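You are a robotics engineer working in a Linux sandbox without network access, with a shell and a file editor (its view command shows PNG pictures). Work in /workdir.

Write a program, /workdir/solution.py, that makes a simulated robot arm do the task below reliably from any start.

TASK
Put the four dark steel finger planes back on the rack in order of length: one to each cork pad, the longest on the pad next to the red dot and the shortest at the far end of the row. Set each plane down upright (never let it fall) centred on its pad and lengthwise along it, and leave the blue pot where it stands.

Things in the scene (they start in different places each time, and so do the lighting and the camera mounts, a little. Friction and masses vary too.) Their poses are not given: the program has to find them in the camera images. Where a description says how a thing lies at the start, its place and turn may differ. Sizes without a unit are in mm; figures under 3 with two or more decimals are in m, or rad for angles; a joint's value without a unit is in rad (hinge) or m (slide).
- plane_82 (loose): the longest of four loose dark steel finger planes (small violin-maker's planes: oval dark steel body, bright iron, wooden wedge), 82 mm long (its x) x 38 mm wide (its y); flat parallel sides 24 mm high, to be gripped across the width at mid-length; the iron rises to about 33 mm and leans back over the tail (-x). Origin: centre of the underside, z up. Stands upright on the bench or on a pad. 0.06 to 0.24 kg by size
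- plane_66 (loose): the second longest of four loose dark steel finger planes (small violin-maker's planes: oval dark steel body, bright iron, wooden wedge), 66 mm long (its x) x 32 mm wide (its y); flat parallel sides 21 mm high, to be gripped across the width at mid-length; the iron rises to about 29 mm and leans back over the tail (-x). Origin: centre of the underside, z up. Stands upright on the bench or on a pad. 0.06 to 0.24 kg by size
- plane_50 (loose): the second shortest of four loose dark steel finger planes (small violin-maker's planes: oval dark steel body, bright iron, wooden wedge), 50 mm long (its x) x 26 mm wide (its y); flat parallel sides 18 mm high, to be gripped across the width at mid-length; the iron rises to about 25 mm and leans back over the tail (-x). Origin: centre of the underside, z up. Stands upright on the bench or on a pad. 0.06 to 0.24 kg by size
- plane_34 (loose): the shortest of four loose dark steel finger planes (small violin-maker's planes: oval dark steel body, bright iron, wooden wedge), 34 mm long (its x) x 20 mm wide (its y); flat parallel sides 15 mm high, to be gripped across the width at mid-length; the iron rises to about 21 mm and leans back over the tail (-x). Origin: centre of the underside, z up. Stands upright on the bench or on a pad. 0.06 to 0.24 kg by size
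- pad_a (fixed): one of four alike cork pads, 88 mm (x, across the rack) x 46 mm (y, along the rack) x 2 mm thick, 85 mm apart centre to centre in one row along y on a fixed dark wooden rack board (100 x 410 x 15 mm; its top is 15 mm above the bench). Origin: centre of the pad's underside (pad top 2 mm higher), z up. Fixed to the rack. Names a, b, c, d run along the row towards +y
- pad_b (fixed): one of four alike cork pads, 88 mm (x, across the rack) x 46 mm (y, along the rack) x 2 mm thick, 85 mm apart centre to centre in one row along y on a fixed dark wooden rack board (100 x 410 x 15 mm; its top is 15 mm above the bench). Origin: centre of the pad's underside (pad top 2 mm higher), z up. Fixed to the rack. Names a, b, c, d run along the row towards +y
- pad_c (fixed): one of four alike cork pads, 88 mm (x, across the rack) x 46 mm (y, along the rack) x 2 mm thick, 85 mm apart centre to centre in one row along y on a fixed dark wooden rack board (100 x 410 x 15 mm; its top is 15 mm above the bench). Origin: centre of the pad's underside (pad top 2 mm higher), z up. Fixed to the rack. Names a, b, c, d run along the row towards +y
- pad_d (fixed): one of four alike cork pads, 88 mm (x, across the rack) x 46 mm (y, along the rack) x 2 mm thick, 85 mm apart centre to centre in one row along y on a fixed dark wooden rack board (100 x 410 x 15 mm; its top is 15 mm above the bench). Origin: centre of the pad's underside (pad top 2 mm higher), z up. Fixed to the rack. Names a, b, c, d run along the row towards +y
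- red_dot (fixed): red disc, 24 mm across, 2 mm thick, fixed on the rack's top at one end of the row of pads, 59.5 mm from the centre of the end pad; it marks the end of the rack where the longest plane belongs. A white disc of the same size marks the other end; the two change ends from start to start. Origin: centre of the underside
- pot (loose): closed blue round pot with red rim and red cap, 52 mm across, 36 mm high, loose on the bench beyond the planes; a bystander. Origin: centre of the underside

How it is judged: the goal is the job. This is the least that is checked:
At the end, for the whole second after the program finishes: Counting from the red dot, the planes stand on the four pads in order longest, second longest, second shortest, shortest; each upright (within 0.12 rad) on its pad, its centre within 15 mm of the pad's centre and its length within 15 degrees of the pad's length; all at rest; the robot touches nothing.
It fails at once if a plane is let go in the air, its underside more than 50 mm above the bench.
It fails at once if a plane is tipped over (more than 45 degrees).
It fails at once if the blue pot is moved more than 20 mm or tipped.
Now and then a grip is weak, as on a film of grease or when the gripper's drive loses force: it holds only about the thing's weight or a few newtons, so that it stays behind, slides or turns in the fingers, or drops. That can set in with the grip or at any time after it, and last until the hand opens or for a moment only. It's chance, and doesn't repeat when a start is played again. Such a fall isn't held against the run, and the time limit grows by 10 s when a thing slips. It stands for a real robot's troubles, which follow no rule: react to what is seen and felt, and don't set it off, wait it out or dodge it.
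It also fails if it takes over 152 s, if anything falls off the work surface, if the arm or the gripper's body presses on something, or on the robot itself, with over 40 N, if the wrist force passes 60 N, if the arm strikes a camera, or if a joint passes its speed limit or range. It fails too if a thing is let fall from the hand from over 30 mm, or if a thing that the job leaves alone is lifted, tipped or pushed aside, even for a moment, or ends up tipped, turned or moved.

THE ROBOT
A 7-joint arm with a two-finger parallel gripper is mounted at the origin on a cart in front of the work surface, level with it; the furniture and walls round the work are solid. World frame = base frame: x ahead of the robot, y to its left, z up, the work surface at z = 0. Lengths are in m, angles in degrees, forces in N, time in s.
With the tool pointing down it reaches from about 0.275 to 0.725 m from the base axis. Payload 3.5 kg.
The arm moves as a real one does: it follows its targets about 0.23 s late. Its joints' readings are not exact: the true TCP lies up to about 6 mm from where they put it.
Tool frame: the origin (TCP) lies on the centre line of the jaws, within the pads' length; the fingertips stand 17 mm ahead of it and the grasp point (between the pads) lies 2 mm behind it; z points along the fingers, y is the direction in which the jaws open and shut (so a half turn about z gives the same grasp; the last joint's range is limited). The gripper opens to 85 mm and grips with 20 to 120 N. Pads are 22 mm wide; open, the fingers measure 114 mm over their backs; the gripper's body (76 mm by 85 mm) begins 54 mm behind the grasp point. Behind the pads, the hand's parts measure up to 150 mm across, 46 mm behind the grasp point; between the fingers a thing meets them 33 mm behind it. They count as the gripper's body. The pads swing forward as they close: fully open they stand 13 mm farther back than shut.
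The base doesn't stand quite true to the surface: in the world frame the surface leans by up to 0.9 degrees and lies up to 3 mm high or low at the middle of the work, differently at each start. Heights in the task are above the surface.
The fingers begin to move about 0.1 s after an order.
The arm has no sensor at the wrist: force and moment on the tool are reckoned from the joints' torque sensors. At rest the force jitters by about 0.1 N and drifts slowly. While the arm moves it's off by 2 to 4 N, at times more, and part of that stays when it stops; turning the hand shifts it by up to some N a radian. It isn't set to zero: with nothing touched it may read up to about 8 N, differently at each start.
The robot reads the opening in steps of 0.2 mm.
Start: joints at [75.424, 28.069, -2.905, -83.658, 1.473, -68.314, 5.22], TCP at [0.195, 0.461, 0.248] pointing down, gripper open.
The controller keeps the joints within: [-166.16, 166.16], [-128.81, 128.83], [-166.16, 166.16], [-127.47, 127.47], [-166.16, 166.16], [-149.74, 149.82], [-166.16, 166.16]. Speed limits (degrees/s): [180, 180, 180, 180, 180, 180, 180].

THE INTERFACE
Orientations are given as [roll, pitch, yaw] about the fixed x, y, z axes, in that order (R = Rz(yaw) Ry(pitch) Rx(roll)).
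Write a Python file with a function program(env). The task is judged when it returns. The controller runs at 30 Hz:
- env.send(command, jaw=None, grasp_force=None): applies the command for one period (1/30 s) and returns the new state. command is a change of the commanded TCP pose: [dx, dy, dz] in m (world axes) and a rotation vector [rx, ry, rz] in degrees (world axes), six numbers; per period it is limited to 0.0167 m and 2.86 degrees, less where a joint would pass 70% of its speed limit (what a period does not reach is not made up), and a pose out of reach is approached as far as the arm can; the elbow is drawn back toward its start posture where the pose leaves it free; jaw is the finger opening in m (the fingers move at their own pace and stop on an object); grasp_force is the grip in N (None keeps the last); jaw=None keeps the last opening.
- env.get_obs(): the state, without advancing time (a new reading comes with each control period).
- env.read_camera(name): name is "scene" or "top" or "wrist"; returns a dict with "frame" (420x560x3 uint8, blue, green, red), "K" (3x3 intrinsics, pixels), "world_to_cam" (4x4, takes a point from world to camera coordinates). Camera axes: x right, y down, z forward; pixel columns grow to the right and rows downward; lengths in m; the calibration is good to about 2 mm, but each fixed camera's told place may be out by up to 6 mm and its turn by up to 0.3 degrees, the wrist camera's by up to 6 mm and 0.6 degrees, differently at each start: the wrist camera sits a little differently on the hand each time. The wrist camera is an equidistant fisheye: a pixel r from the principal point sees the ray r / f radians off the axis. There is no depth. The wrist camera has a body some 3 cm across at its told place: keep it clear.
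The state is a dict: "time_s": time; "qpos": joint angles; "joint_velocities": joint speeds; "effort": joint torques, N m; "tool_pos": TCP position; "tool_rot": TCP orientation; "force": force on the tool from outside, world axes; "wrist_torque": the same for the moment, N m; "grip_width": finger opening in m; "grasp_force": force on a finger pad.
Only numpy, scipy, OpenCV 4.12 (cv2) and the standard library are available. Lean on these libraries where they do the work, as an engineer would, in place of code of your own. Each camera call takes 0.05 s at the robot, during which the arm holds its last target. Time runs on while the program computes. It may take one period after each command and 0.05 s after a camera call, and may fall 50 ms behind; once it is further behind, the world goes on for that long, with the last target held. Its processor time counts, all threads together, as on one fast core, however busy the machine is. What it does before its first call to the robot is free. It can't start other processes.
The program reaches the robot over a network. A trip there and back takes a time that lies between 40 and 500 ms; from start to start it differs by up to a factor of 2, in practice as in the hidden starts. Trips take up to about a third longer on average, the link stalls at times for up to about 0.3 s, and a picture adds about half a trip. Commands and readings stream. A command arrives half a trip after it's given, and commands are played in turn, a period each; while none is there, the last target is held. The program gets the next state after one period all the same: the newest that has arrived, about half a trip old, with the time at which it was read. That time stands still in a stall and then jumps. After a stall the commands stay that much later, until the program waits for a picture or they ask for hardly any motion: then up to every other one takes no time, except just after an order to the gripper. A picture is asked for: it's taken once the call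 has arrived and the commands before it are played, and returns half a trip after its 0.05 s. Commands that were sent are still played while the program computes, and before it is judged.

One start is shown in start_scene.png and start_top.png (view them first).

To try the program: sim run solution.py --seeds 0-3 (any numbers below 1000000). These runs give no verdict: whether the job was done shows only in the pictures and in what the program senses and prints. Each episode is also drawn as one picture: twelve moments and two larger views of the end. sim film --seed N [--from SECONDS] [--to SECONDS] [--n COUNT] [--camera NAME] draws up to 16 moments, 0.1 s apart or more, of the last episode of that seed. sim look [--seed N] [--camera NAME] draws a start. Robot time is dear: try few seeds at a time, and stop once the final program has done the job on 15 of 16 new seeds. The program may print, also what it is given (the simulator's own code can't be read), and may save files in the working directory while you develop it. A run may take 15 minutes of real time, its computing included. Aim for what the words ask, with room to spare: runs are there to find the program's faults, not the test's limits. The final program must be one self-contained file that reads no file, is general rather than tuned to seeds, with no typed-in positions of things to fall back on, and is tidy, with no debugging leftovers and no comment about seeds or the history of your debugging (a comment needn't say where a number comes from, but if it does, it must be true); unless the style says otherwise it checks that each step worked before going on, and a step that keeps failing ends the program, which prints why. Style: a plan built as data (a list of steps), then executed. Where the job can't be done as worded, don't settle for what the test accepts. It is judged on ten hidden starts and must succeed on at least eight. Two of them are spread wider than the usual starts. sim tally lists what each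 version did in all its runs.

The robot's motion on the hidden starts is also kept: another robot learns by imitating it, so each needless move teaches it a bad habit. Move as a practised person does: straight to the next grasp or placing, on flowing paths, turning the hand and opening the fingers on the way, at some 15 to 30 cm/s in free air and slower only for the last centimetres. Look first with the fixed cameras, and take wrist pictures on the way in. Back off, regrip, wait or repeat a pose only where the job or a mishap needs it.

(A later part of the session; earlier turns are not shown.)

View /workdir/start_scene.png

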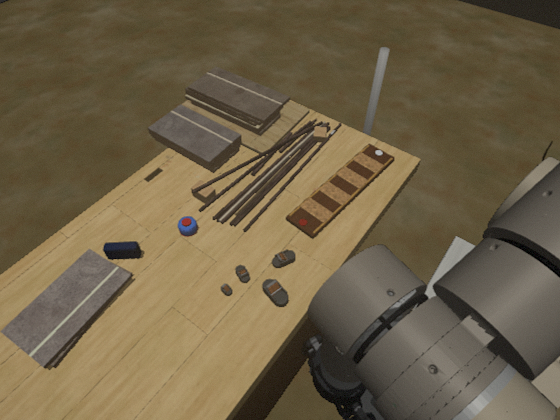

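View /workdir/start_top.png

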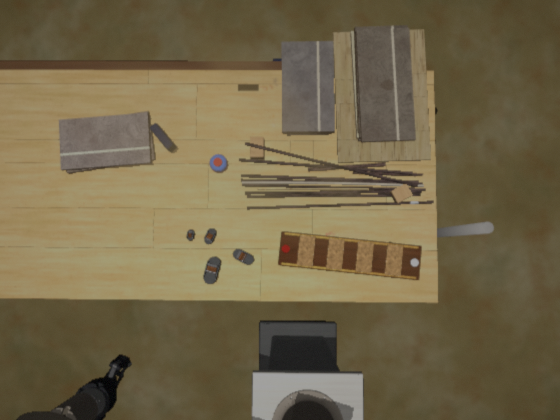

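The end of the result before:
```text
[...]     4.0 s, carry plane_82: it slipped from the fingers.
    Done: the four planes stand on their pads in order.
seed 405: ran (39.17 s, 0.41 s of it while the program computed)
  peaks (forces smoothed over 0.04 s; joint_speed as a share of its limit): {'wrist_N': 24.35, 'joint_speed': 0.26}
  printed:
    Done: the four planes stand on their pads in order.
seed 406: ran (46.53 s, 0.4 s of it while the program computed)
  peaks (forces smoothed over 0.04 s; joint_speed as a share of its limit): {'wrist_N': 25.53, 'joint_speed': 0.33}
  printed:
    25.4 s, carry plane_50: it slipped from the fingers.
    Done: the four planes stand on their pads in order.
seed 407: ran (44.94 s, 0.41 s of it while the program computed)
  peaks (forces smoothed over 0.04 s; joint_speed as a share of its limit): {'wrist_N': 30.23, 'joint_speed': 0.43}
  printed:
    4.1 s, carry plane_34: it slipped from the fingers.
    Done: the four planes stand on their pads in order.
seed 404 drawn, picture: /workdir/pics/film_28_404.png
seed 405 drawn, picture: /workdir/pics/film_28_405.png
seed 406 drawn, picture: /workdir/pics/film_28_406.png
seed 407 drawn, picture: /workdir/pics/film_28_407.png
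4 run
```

```bash
cd /workdir && cat > ends.py <<'E'
import sys,glob,cv2,numpy as np
t=[]
for s in sys.argv[1:]:
    im=cv2.imread(sorted(glob.glob(f'pics/film_*_{s}.png'))[-1])[675:,:600].copy()
    cv2.putText(im,s,(10,50),0,1,(0,0,255),2);t.append(im[:330])
cv2.imwrite('z.png',np.vstack([np.hstack(t[i:i+2]) for i in range(0,len(t),2)]))
E
sim run solution.py --seeds 408-411; python3 ends.py 404 405 406 407 408 409 410 411
```

```text
seed 408: ran (43.69 s, 0.45 s of it while the program computed)
  peaks (forces smoothed over 0.04 s; joint_speed as a share of its limit): {'wrist_N': 21.53, 'joint_speed': 0.35}
  printed:
    20.7 s, carry plane_50: it slipped from the fingers.
    25.0 s, carry plane_50: it slipped from the fingers.
    Done: the four planes stand on their pads in order.
seed 409: ran (38.78 s, 0.45 s of it while the program computed)
  peaks (forces smoothed over 0.04 s; joint_speed as a share of its limit): {'wrist_N': 23.03, 'joint_speed': 0.46}
  printed:
    20.2 s, carry plane_50: it slipped from the fingers.
    Done: the four planes stand on their pads in order.
seed 410: ran (37.39 s, 0.37 s of it while the program computed)
  peaks (forces smoothed over 0.04 s; joint_speed as a share of its limit): {'wrist_N': 18.78, 'joint_speed': 0.5}
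  printed:
    Done: the four planes stand on their pads in order.
seed 411: ran (43.84 s, 0.42 s of it while the program computed)
  peaks (forces smoothed over 0.04 s; joint_speed as a share of its limit): {'wrist_N': 21.96, 'joint_speed': 0.38}
  printed:
    24.1 s, carry plane_66: it slipped from the fingers.
    Done: the four planes stand on their pads in order.
seed 408 drawn, picture: /workdir/pics/film_32_408.png
seed 409 drawn, picture: /workdir/pics/film_32_409.png
seed 410 drawn, picture: /workdir/pics/film_32_410.png
seed 411 drawn, picture: /workdir/pics/film_32_411.png
4 run
```

View /workdir/z.png

```bash
cd /workdir && sim tally | tail -2; sim film --seed 408 --from 19 --to 26.5 --n 16 --camera wrist
```

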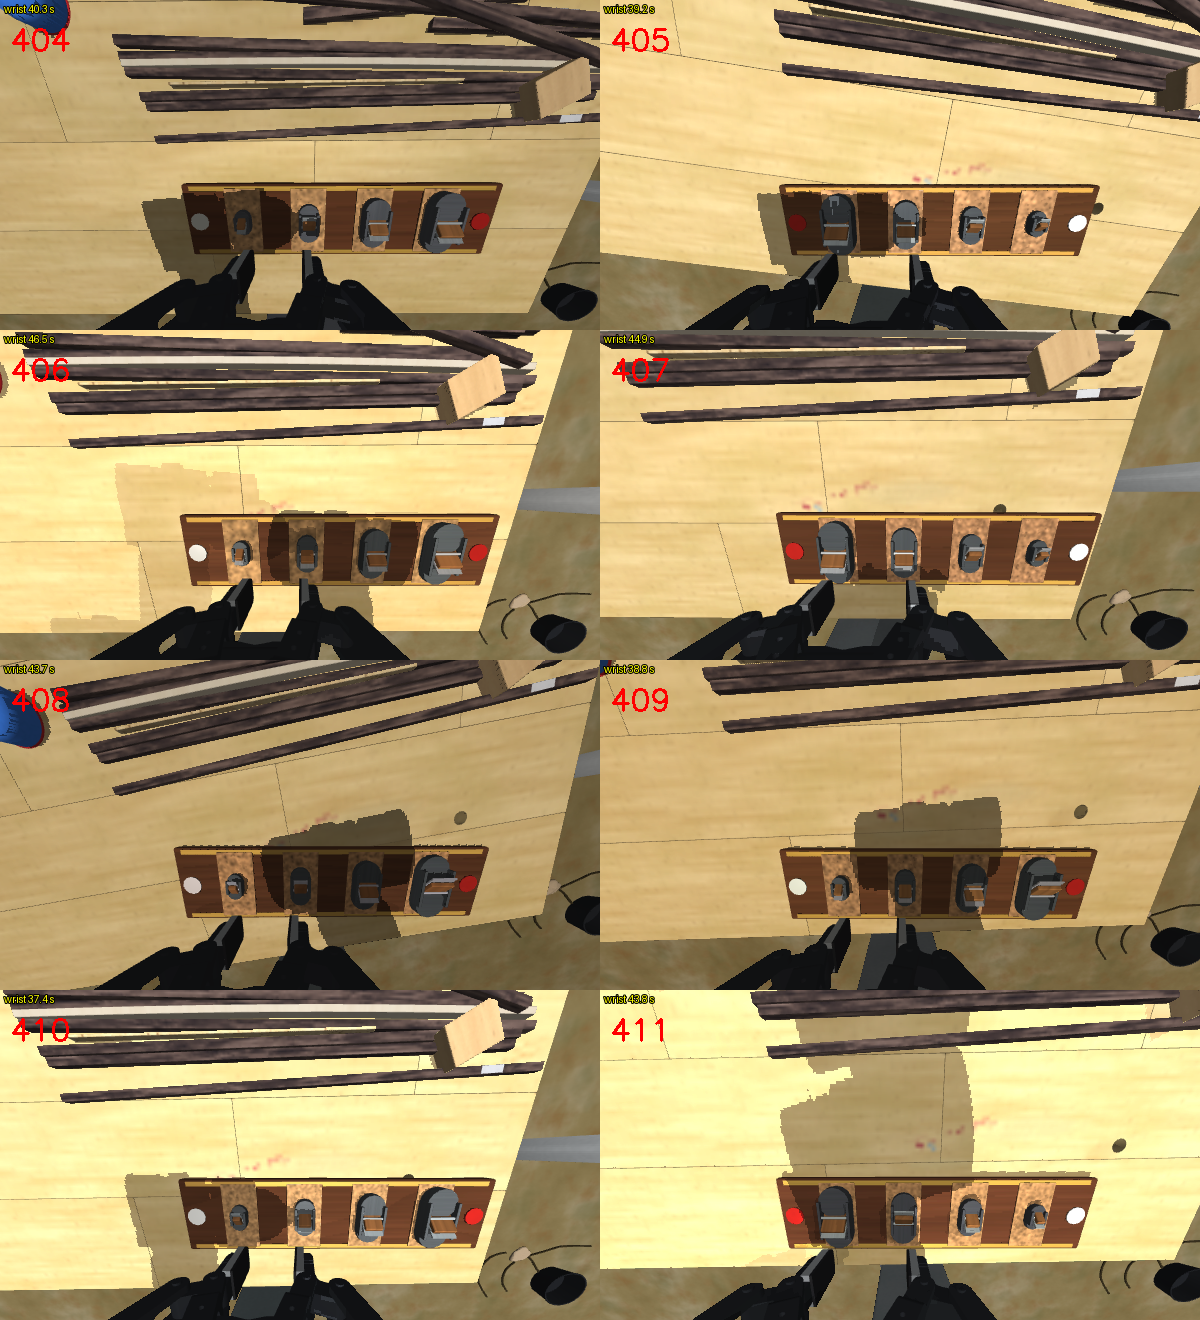

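```text
version 8, solution.py: 4 runs, on seeds 400-403; peak wrist force 46 N, highest fall 0 mm, largest shift of a thing to be left alone 0 mm
version 9, solution.py as it stands: 8 runs, on seeds 404-411; peak wrist force 30 N, highest fall 0 mm, largest shift of a thing to be left alone 0 mm
picture: /workdir/pics/part_0_408.png
```

View /workdir/pics/part_0_408.png

```bash
cd /workdir && cat > sl.py <<'E'
import pickle,sys,numpy as np
np.set_printoptions(suppress=True,linewidth=220,precision=0)
for fn in sys.argv[1:]:
    L=pickle.load(open(fn,'rb'));S=L['steps'];M=L['marks']
    for k,m in enumerate(M[:-1]):
        if m[0]=='carry':
            i=m[2];z=np.array([s[2]['tool_pos'][2] for s in S[i:i+24:2]])
            print(fn[5:12],m[1],'SLIP' if M[k+1][0]=='recover' else '    ','gf',np.array([s[2]['grasp_force'] for s in S[i:i+24:2]]),'dz',(z-z[0])*1e3)
E
python3 sl.py data/r810664.pkl data/r003223.pkl data/r932353.pkl data/r879312.pkl data/r891230.pkl data/r824975.pkl
```

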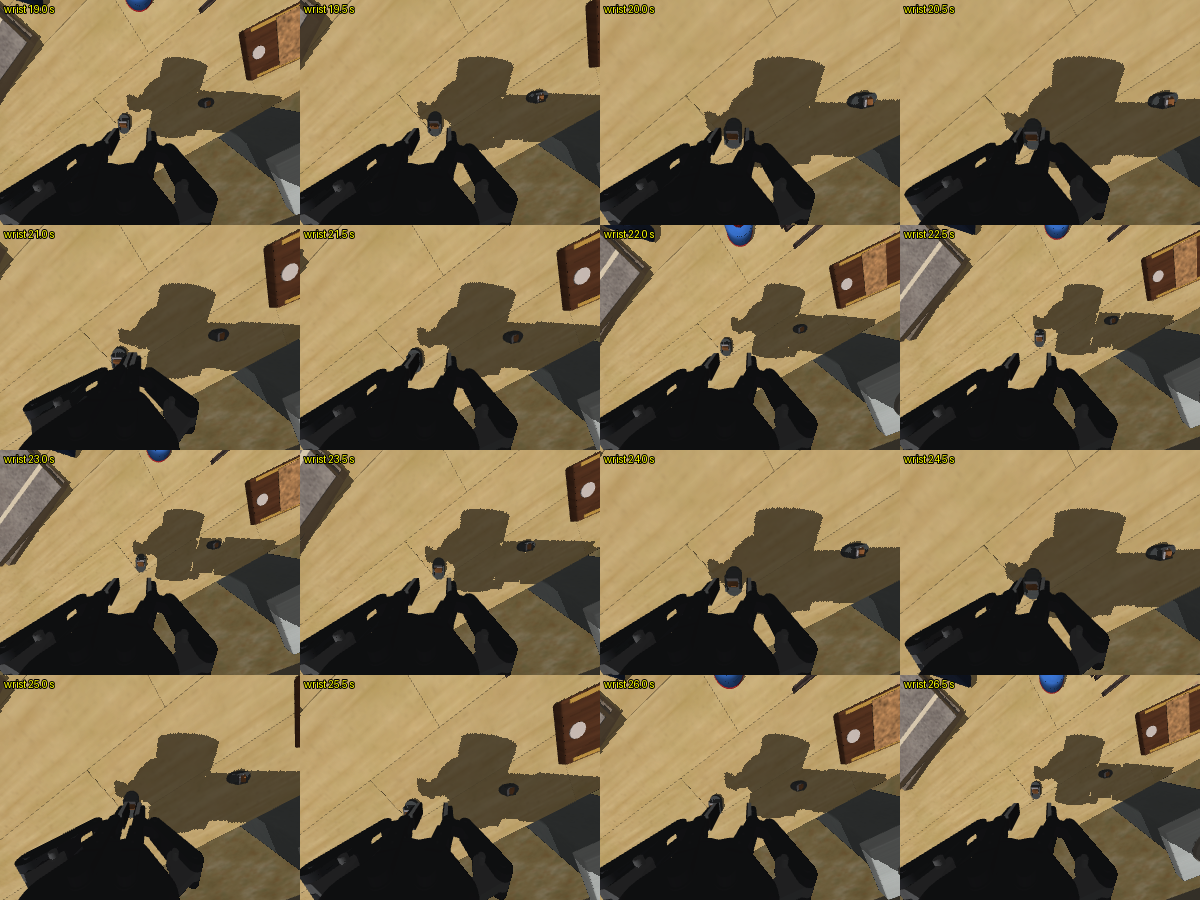

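```text
r810664 plane_82      gf [22. 23. 23. 23. 23. 22. 21. 21. 21. 21. 21. 21.] dz [ 0. -0. -0. -0. -0.  0.  0.  2.  5. 11. 19. 27.]
r810664 plane_66      gf [21. 21. 22. 22. 22. 20. 20. 20. 20. 20. 20. 20.] dz [ 0. -0. -0. -0. -0.  0.  1.  6. 14. 23. 31. 37.]
r810664 plane_50      gf [21. 21. 21. 21. 20. 20. 20. 20. 20. 20. 20. 20.] dz [ 0. -0. -0.  0.  0.  0.  3. 10. 17. 23. 28. 31.]
r810664 plane_34      gf [23. 24. 24. 24. 24. 23. 23. 23. 23. 23. 23. 23.] dz [ 0. -0. -0. -0. -0.  0.  1.  3.  9. 14. 23. 27.]
r003223 plane_34      gf [25. 25. 25. 24. 23. 22. 22. 22. 22. 22. 22. 22.] dz [ 0.  0. -0.  0.  0.  1.  4. 11. 19. 28. 35. 39.]
r003223 plane_50      gf [22. 22. 22. 22. 22. 21. 21. 21. 21. 21. 21. 21.] dz [ 0. -0. -0. -0. -0.  0.  2.  7. 17. 25. 30. 34.]
r003223 plane_66 SLIP gf [21. 22. 21.  7.  6.  6.  5.  4.  0.  0.  0.  0.] dz [ 0. -0. -0. -1. -1. -0.  3.  8. 18. 28. 38. 45.]
r003223 plane_66      gf [21. 22. 22. 22. 22. 20. 20. 20. 20. 20. 20. 20.] dz [ 0. -0. -0. -0. -0.  0.  3.  8. 15. 29. 39. 45.]
r003223 plane_82      gf [24. 24. 24. 24. 22. 21. 21. 21. 21. 21. 21. 21.] dz [ 0. -0. -0.  0.  0.  1.  4. 11. 18. 25. 32. 37.]
r932353 plane_34      gf [25. 22. 24. 24. 23. 23. 23. 23. 23. 23. 23. 23.] dz [ 0. -0. -2. -2. -1.  2.  6. 12. 18. 23. 26. 30.]
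r932353 plane_50      gf [21. 21. 21. 22. 21. 21. 21. 21. 21. 21. 21. 21.] dz [ 0. -0. -1. -1. -1. -0.  3. 10. 18. 30. 37. 43.]
r932353 plane_66      gf [22. 22. 22. 22. 21. 20. 20. 20. 20. 20. 20. 20.] dz [ 0.  0. -0.  0.  0.  1.  4. 11. 21. 31. 39. 44.]
r932353 plane_82      gf [24. 24. 25. 25. 25. 24. 22. 21. 21. 21. 21. 21.] dz [ 0. -0. -0. -0. -0. -0.  0.  1.  4. 12. 20. 29.]
r879312 plane_82      gf [23. 23. 23. 23. 22. 21. 21. 21. 21. 21. 21. 21.] dz [ 0. -0. -0. -0.  0.  1.  4. 10. 18. 26. 33. 36.]
r879312 plane_66      gf [22. 23. 24. 24. 22. 21. 21. 20. 21. 21. 21. 21.] dz [ 0. -0. -0. -0.  0.  1.  5. 11. 19. 25. 32. 35.]
r879312 plane_50      gf [21. 22. 22. 14. 12. 12. 12. 12. 12. 12. 12. 12.] dz [ 0. -0. -1. -1. -1.  0.  4. 11. 20. 26. 29. 31.]
r879312 plane_34      gf [23. 24. 24. 24. 23. 23. 23. 23. 23. 23. 23. 23.] dz [ 0. -0. -0. -0. -0.  0.  4.  9. 18. 23. 27. 29.]
r891230 plane_82      gf [22. 23. 23. 23. 23. 21. 21. 21. 21. 21. 21. 21.] dz [ 0. -0. -0. -0. -0.  0.  2.  8. 16. 24. 32. 38.]
r891230 plane_66      gf [22. 22. 22. 22. 21. 21. 21. 21. 21. 21. 21. 21.] dz [ 0. -0. -0. -0.  0.  0.  3.  7. 17. 26. 30. 35.]
r891230 plane_50      gf [21. 22. 22. 22. 22. 21. 21. 21. 21. 21. 21. 21.] dz [ 0. -0. -0. -0.  0.  0.  2.  6. 15. 23. 28. 31.]
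r891230 plane_34      gf [23. 23. 23. 23. 23. 23. 23. 22. 22. 22. 22. 22.] dz [ 0. -0. -0. -0. -0. -0. -0.  0.  3.  9. 17. 23.]
r824975 plane_34      gf [30. 31. 31. 31. 31. 30. 30. 30. 30. 30. 30. 30.] dz [ 0. -0. -0. -0. -0.  0.  0.  6. 14. 24. 33. 38.]
r824975 plane_50      gf [32. 32. 32. 32. 30. 30. 30. 30. 30. 30. 30. 30.] dz [ 0.  0.  0.  0.  0.  2.  7. 14. 23. 32. 39. 43.]
r824975 plane_66 SLIP gf [33. 31. 13.  9.  8.  7.  6.  4.  0.  0.  0.  0.] dz [ 0. -0. -1. -1. -0.  1.  6. 13. 22. 31. 38. 42.]
```

```bash
cd /workdir && sim run solution.py --seeds 412-415 | grep -v drawn
```

```text
seed 412: ran (35.97 s, 0.36 s of it while the program computed)
  peaks (forces smoothed over 0.04 s; joint_speed as a share of its limit): {'wrist_N': 26.43, 'joint_speed': 0.44}
  printed:
    Done: the four planes stand on their pads in order.
seed 413: ran (36.35 s, 0.33 s of it while the program computed)
  peaks (forces smoothed over 0.04 s; joint_speed as a share of its limit): {'wrist_N': 26.61, 'joint_speed': 0.41}
  printed:
    Done: the four planes stand on their pads in order.
seed 414: ran (38.28 s, 0.34 s of it while the program computed)
  peaks (forces smoothed over 0.04 s; joint_speed as a share of its limit): {'wrist_N': 40.58, 'joint_speed': 0.3}
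  printed:
    Done: the four planes stand on their pads in order.
seed 415: ran (34.29 s, 0.37 s of it while the program computed)
  peaks (forces smoothed over 0.04 s; joint_speed as a share of its limit): {'wrist_N': 30.86, 'joint_speed': 0.3}
  printed:
    Done: the four planes stand on their pads in order.
4 run
```

```bash
cd /workdir && sim run solution.py --seeds 416-419 | grep -v drawn; python3 ends.py 412 413 414 415 416 417 418 419; sim tally | tail -1
```

```text
seed 416: ran (47.17 s, 3.67 s of it while the program computed)
  peaks (forces smoothed over 0.04 s; joint_speed as a share of its limit): {'wrist_N': 32.11, 'joint_speed': 0.49}
  printed:
    4.9 s, carry plane_34: it slipped from the fingers.
    Done: the four planes stand on their pads in order.
seed 417: ran (44.43 s, 0.26 s of it while the program computed)
  peaks (forces smoothed over 0.04 s; joint_speed as a share of its limit): {'wrist_N': 45.08, 'joint_speed': 0.36}
  printed:
    Done: the four planes stand on their pads in order.
seed 418: ran (47.3 s, 0.49 s of it while the program computed)
  peaks (forces smoothed over 0.04 s; joint_speed as a share of its limit): {'wrist_N': 19.46, 'joint_speed': 0.36}
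  printed:
    14.8 s, carry plane_50: it slipped from the fingers.
    28.8 s, carry plane_66: it slipped from the fingers.
    Done: the four planes stand on their pads in order.
seed 419: ran (38.53 s, 0.39 s of it while the program computed)
  peaks (forces smoothed over 0.04 s; joint_speed as a share of its limit): {'wrist_N': 24.54, 'joint_speed': 0.4}
  printed:
    Done: the four planes stand on their pads in order.
4 run
version 9, solution.py as it stands: 16 runs, on seeds 404-419; peak wrist force 45 N, highest fall 0 mm, largest shift of a thing to be left alone 0 mm
```

View /workdir/z.png

```bash
cd /workdir && ls pics/*_417.png; sim film --seed 417 --n 16 --camera wrist
```

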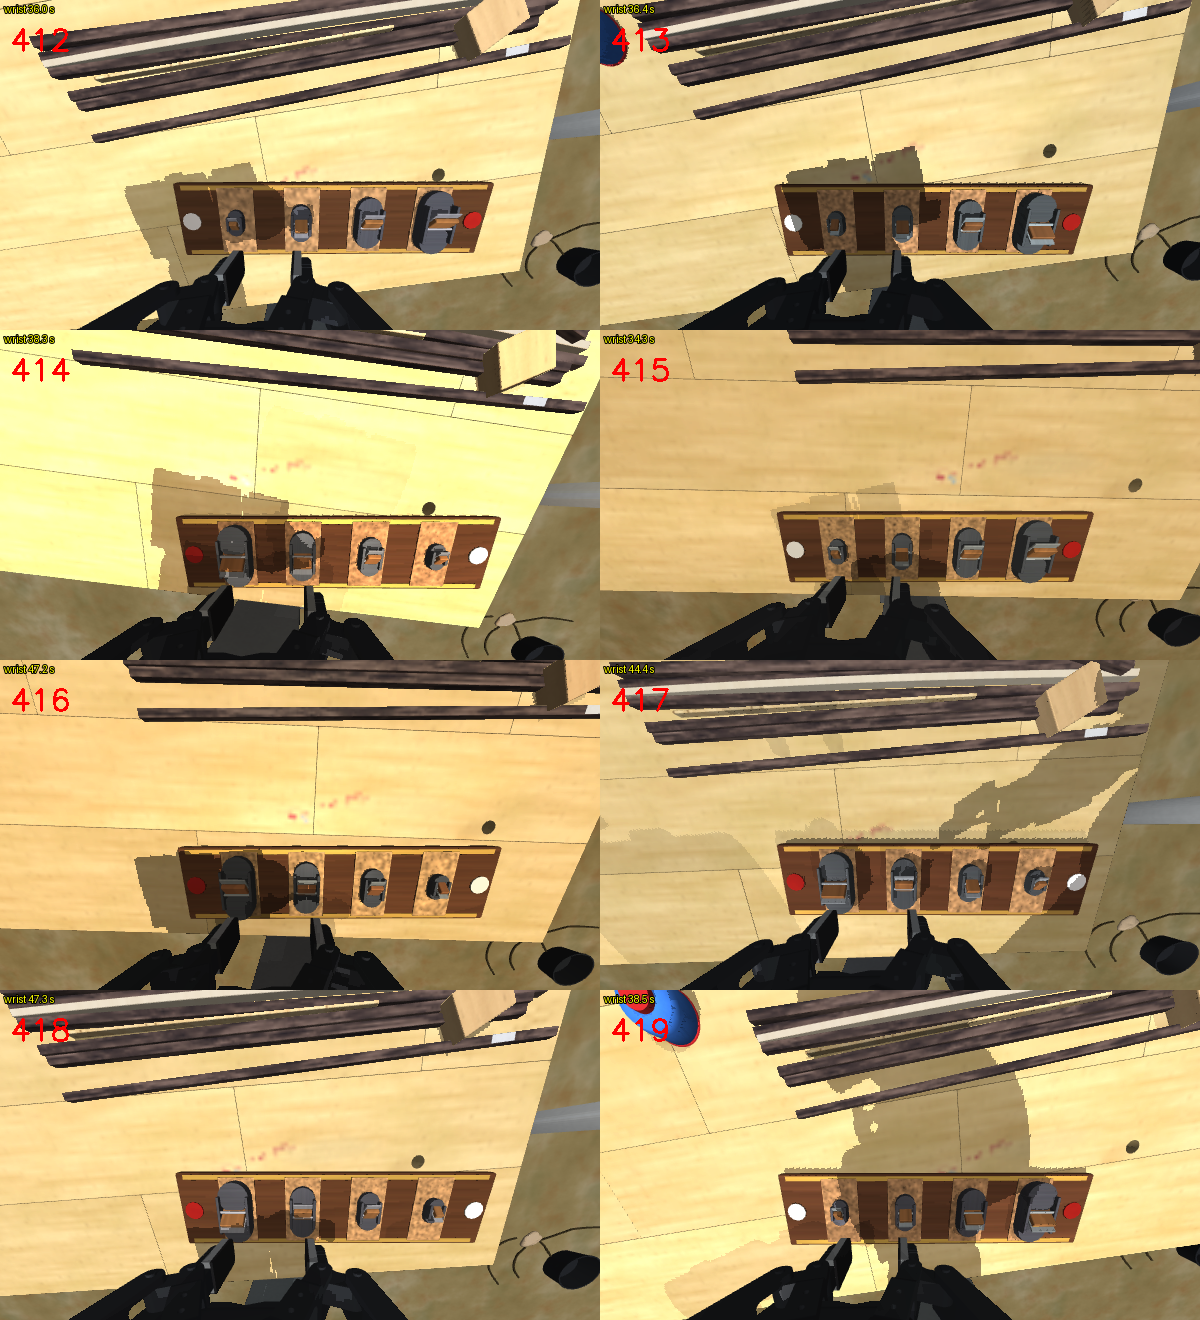

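```text
pics/film_40_417.png
picture: /workdir/pics/part_1_417.png
```

View /workdir/pics/part_1_417.png

```bash
cd /workdir && cmp solution.py v2.py && echo unchanged; grep -n -i -E 'seed|debug|open\(|pickle' solution.py; awk 'length>120' solution.py | wc -l; grep -n -E '^(import|from)' solution.py
```

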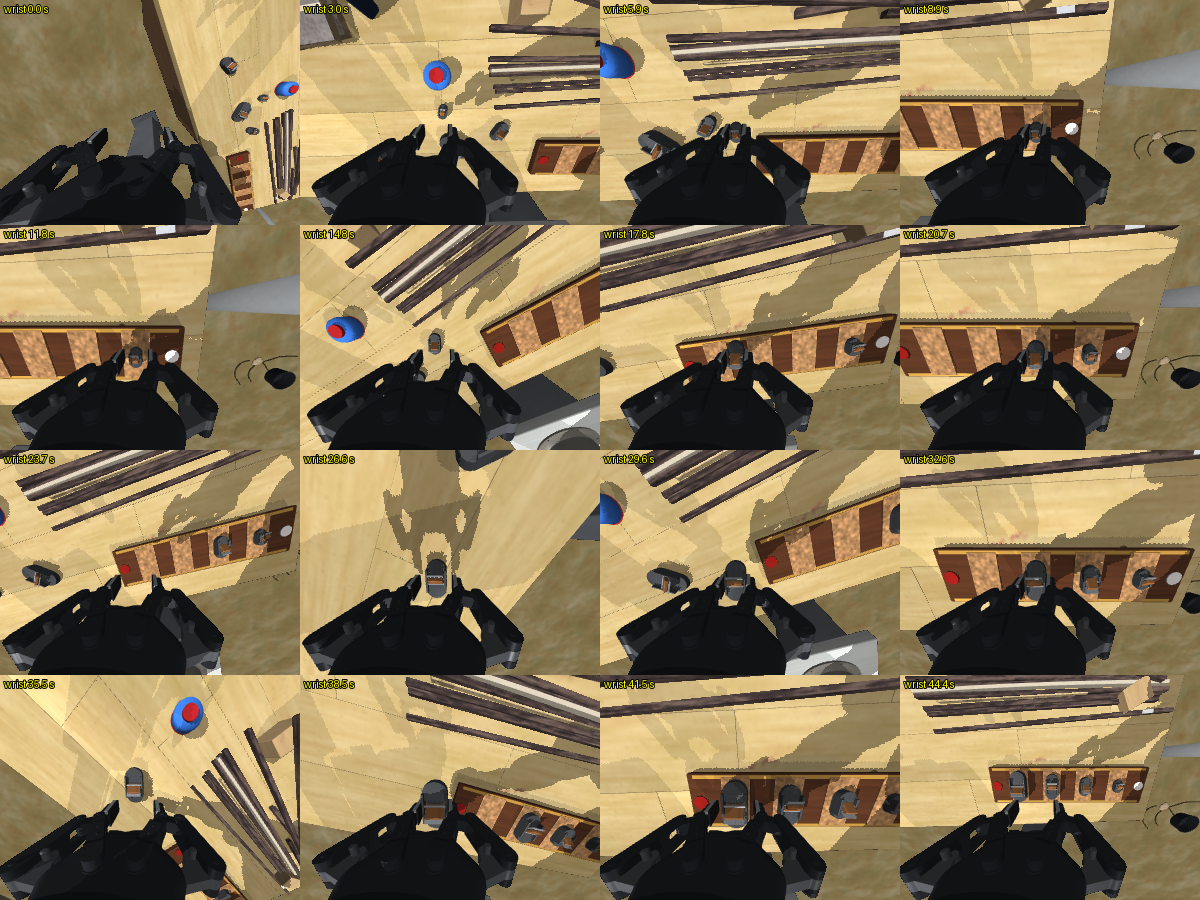

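```text
unchanged
0
10:import itertools
11:from collections import Counter, deque
12:from dataclasses import dataclass
14:import cv2
15:import numpy as np
16:from scipy.optimize import least_squares, linear_sum_assignment
17:from scipy.spatial.transform import Rotation
```

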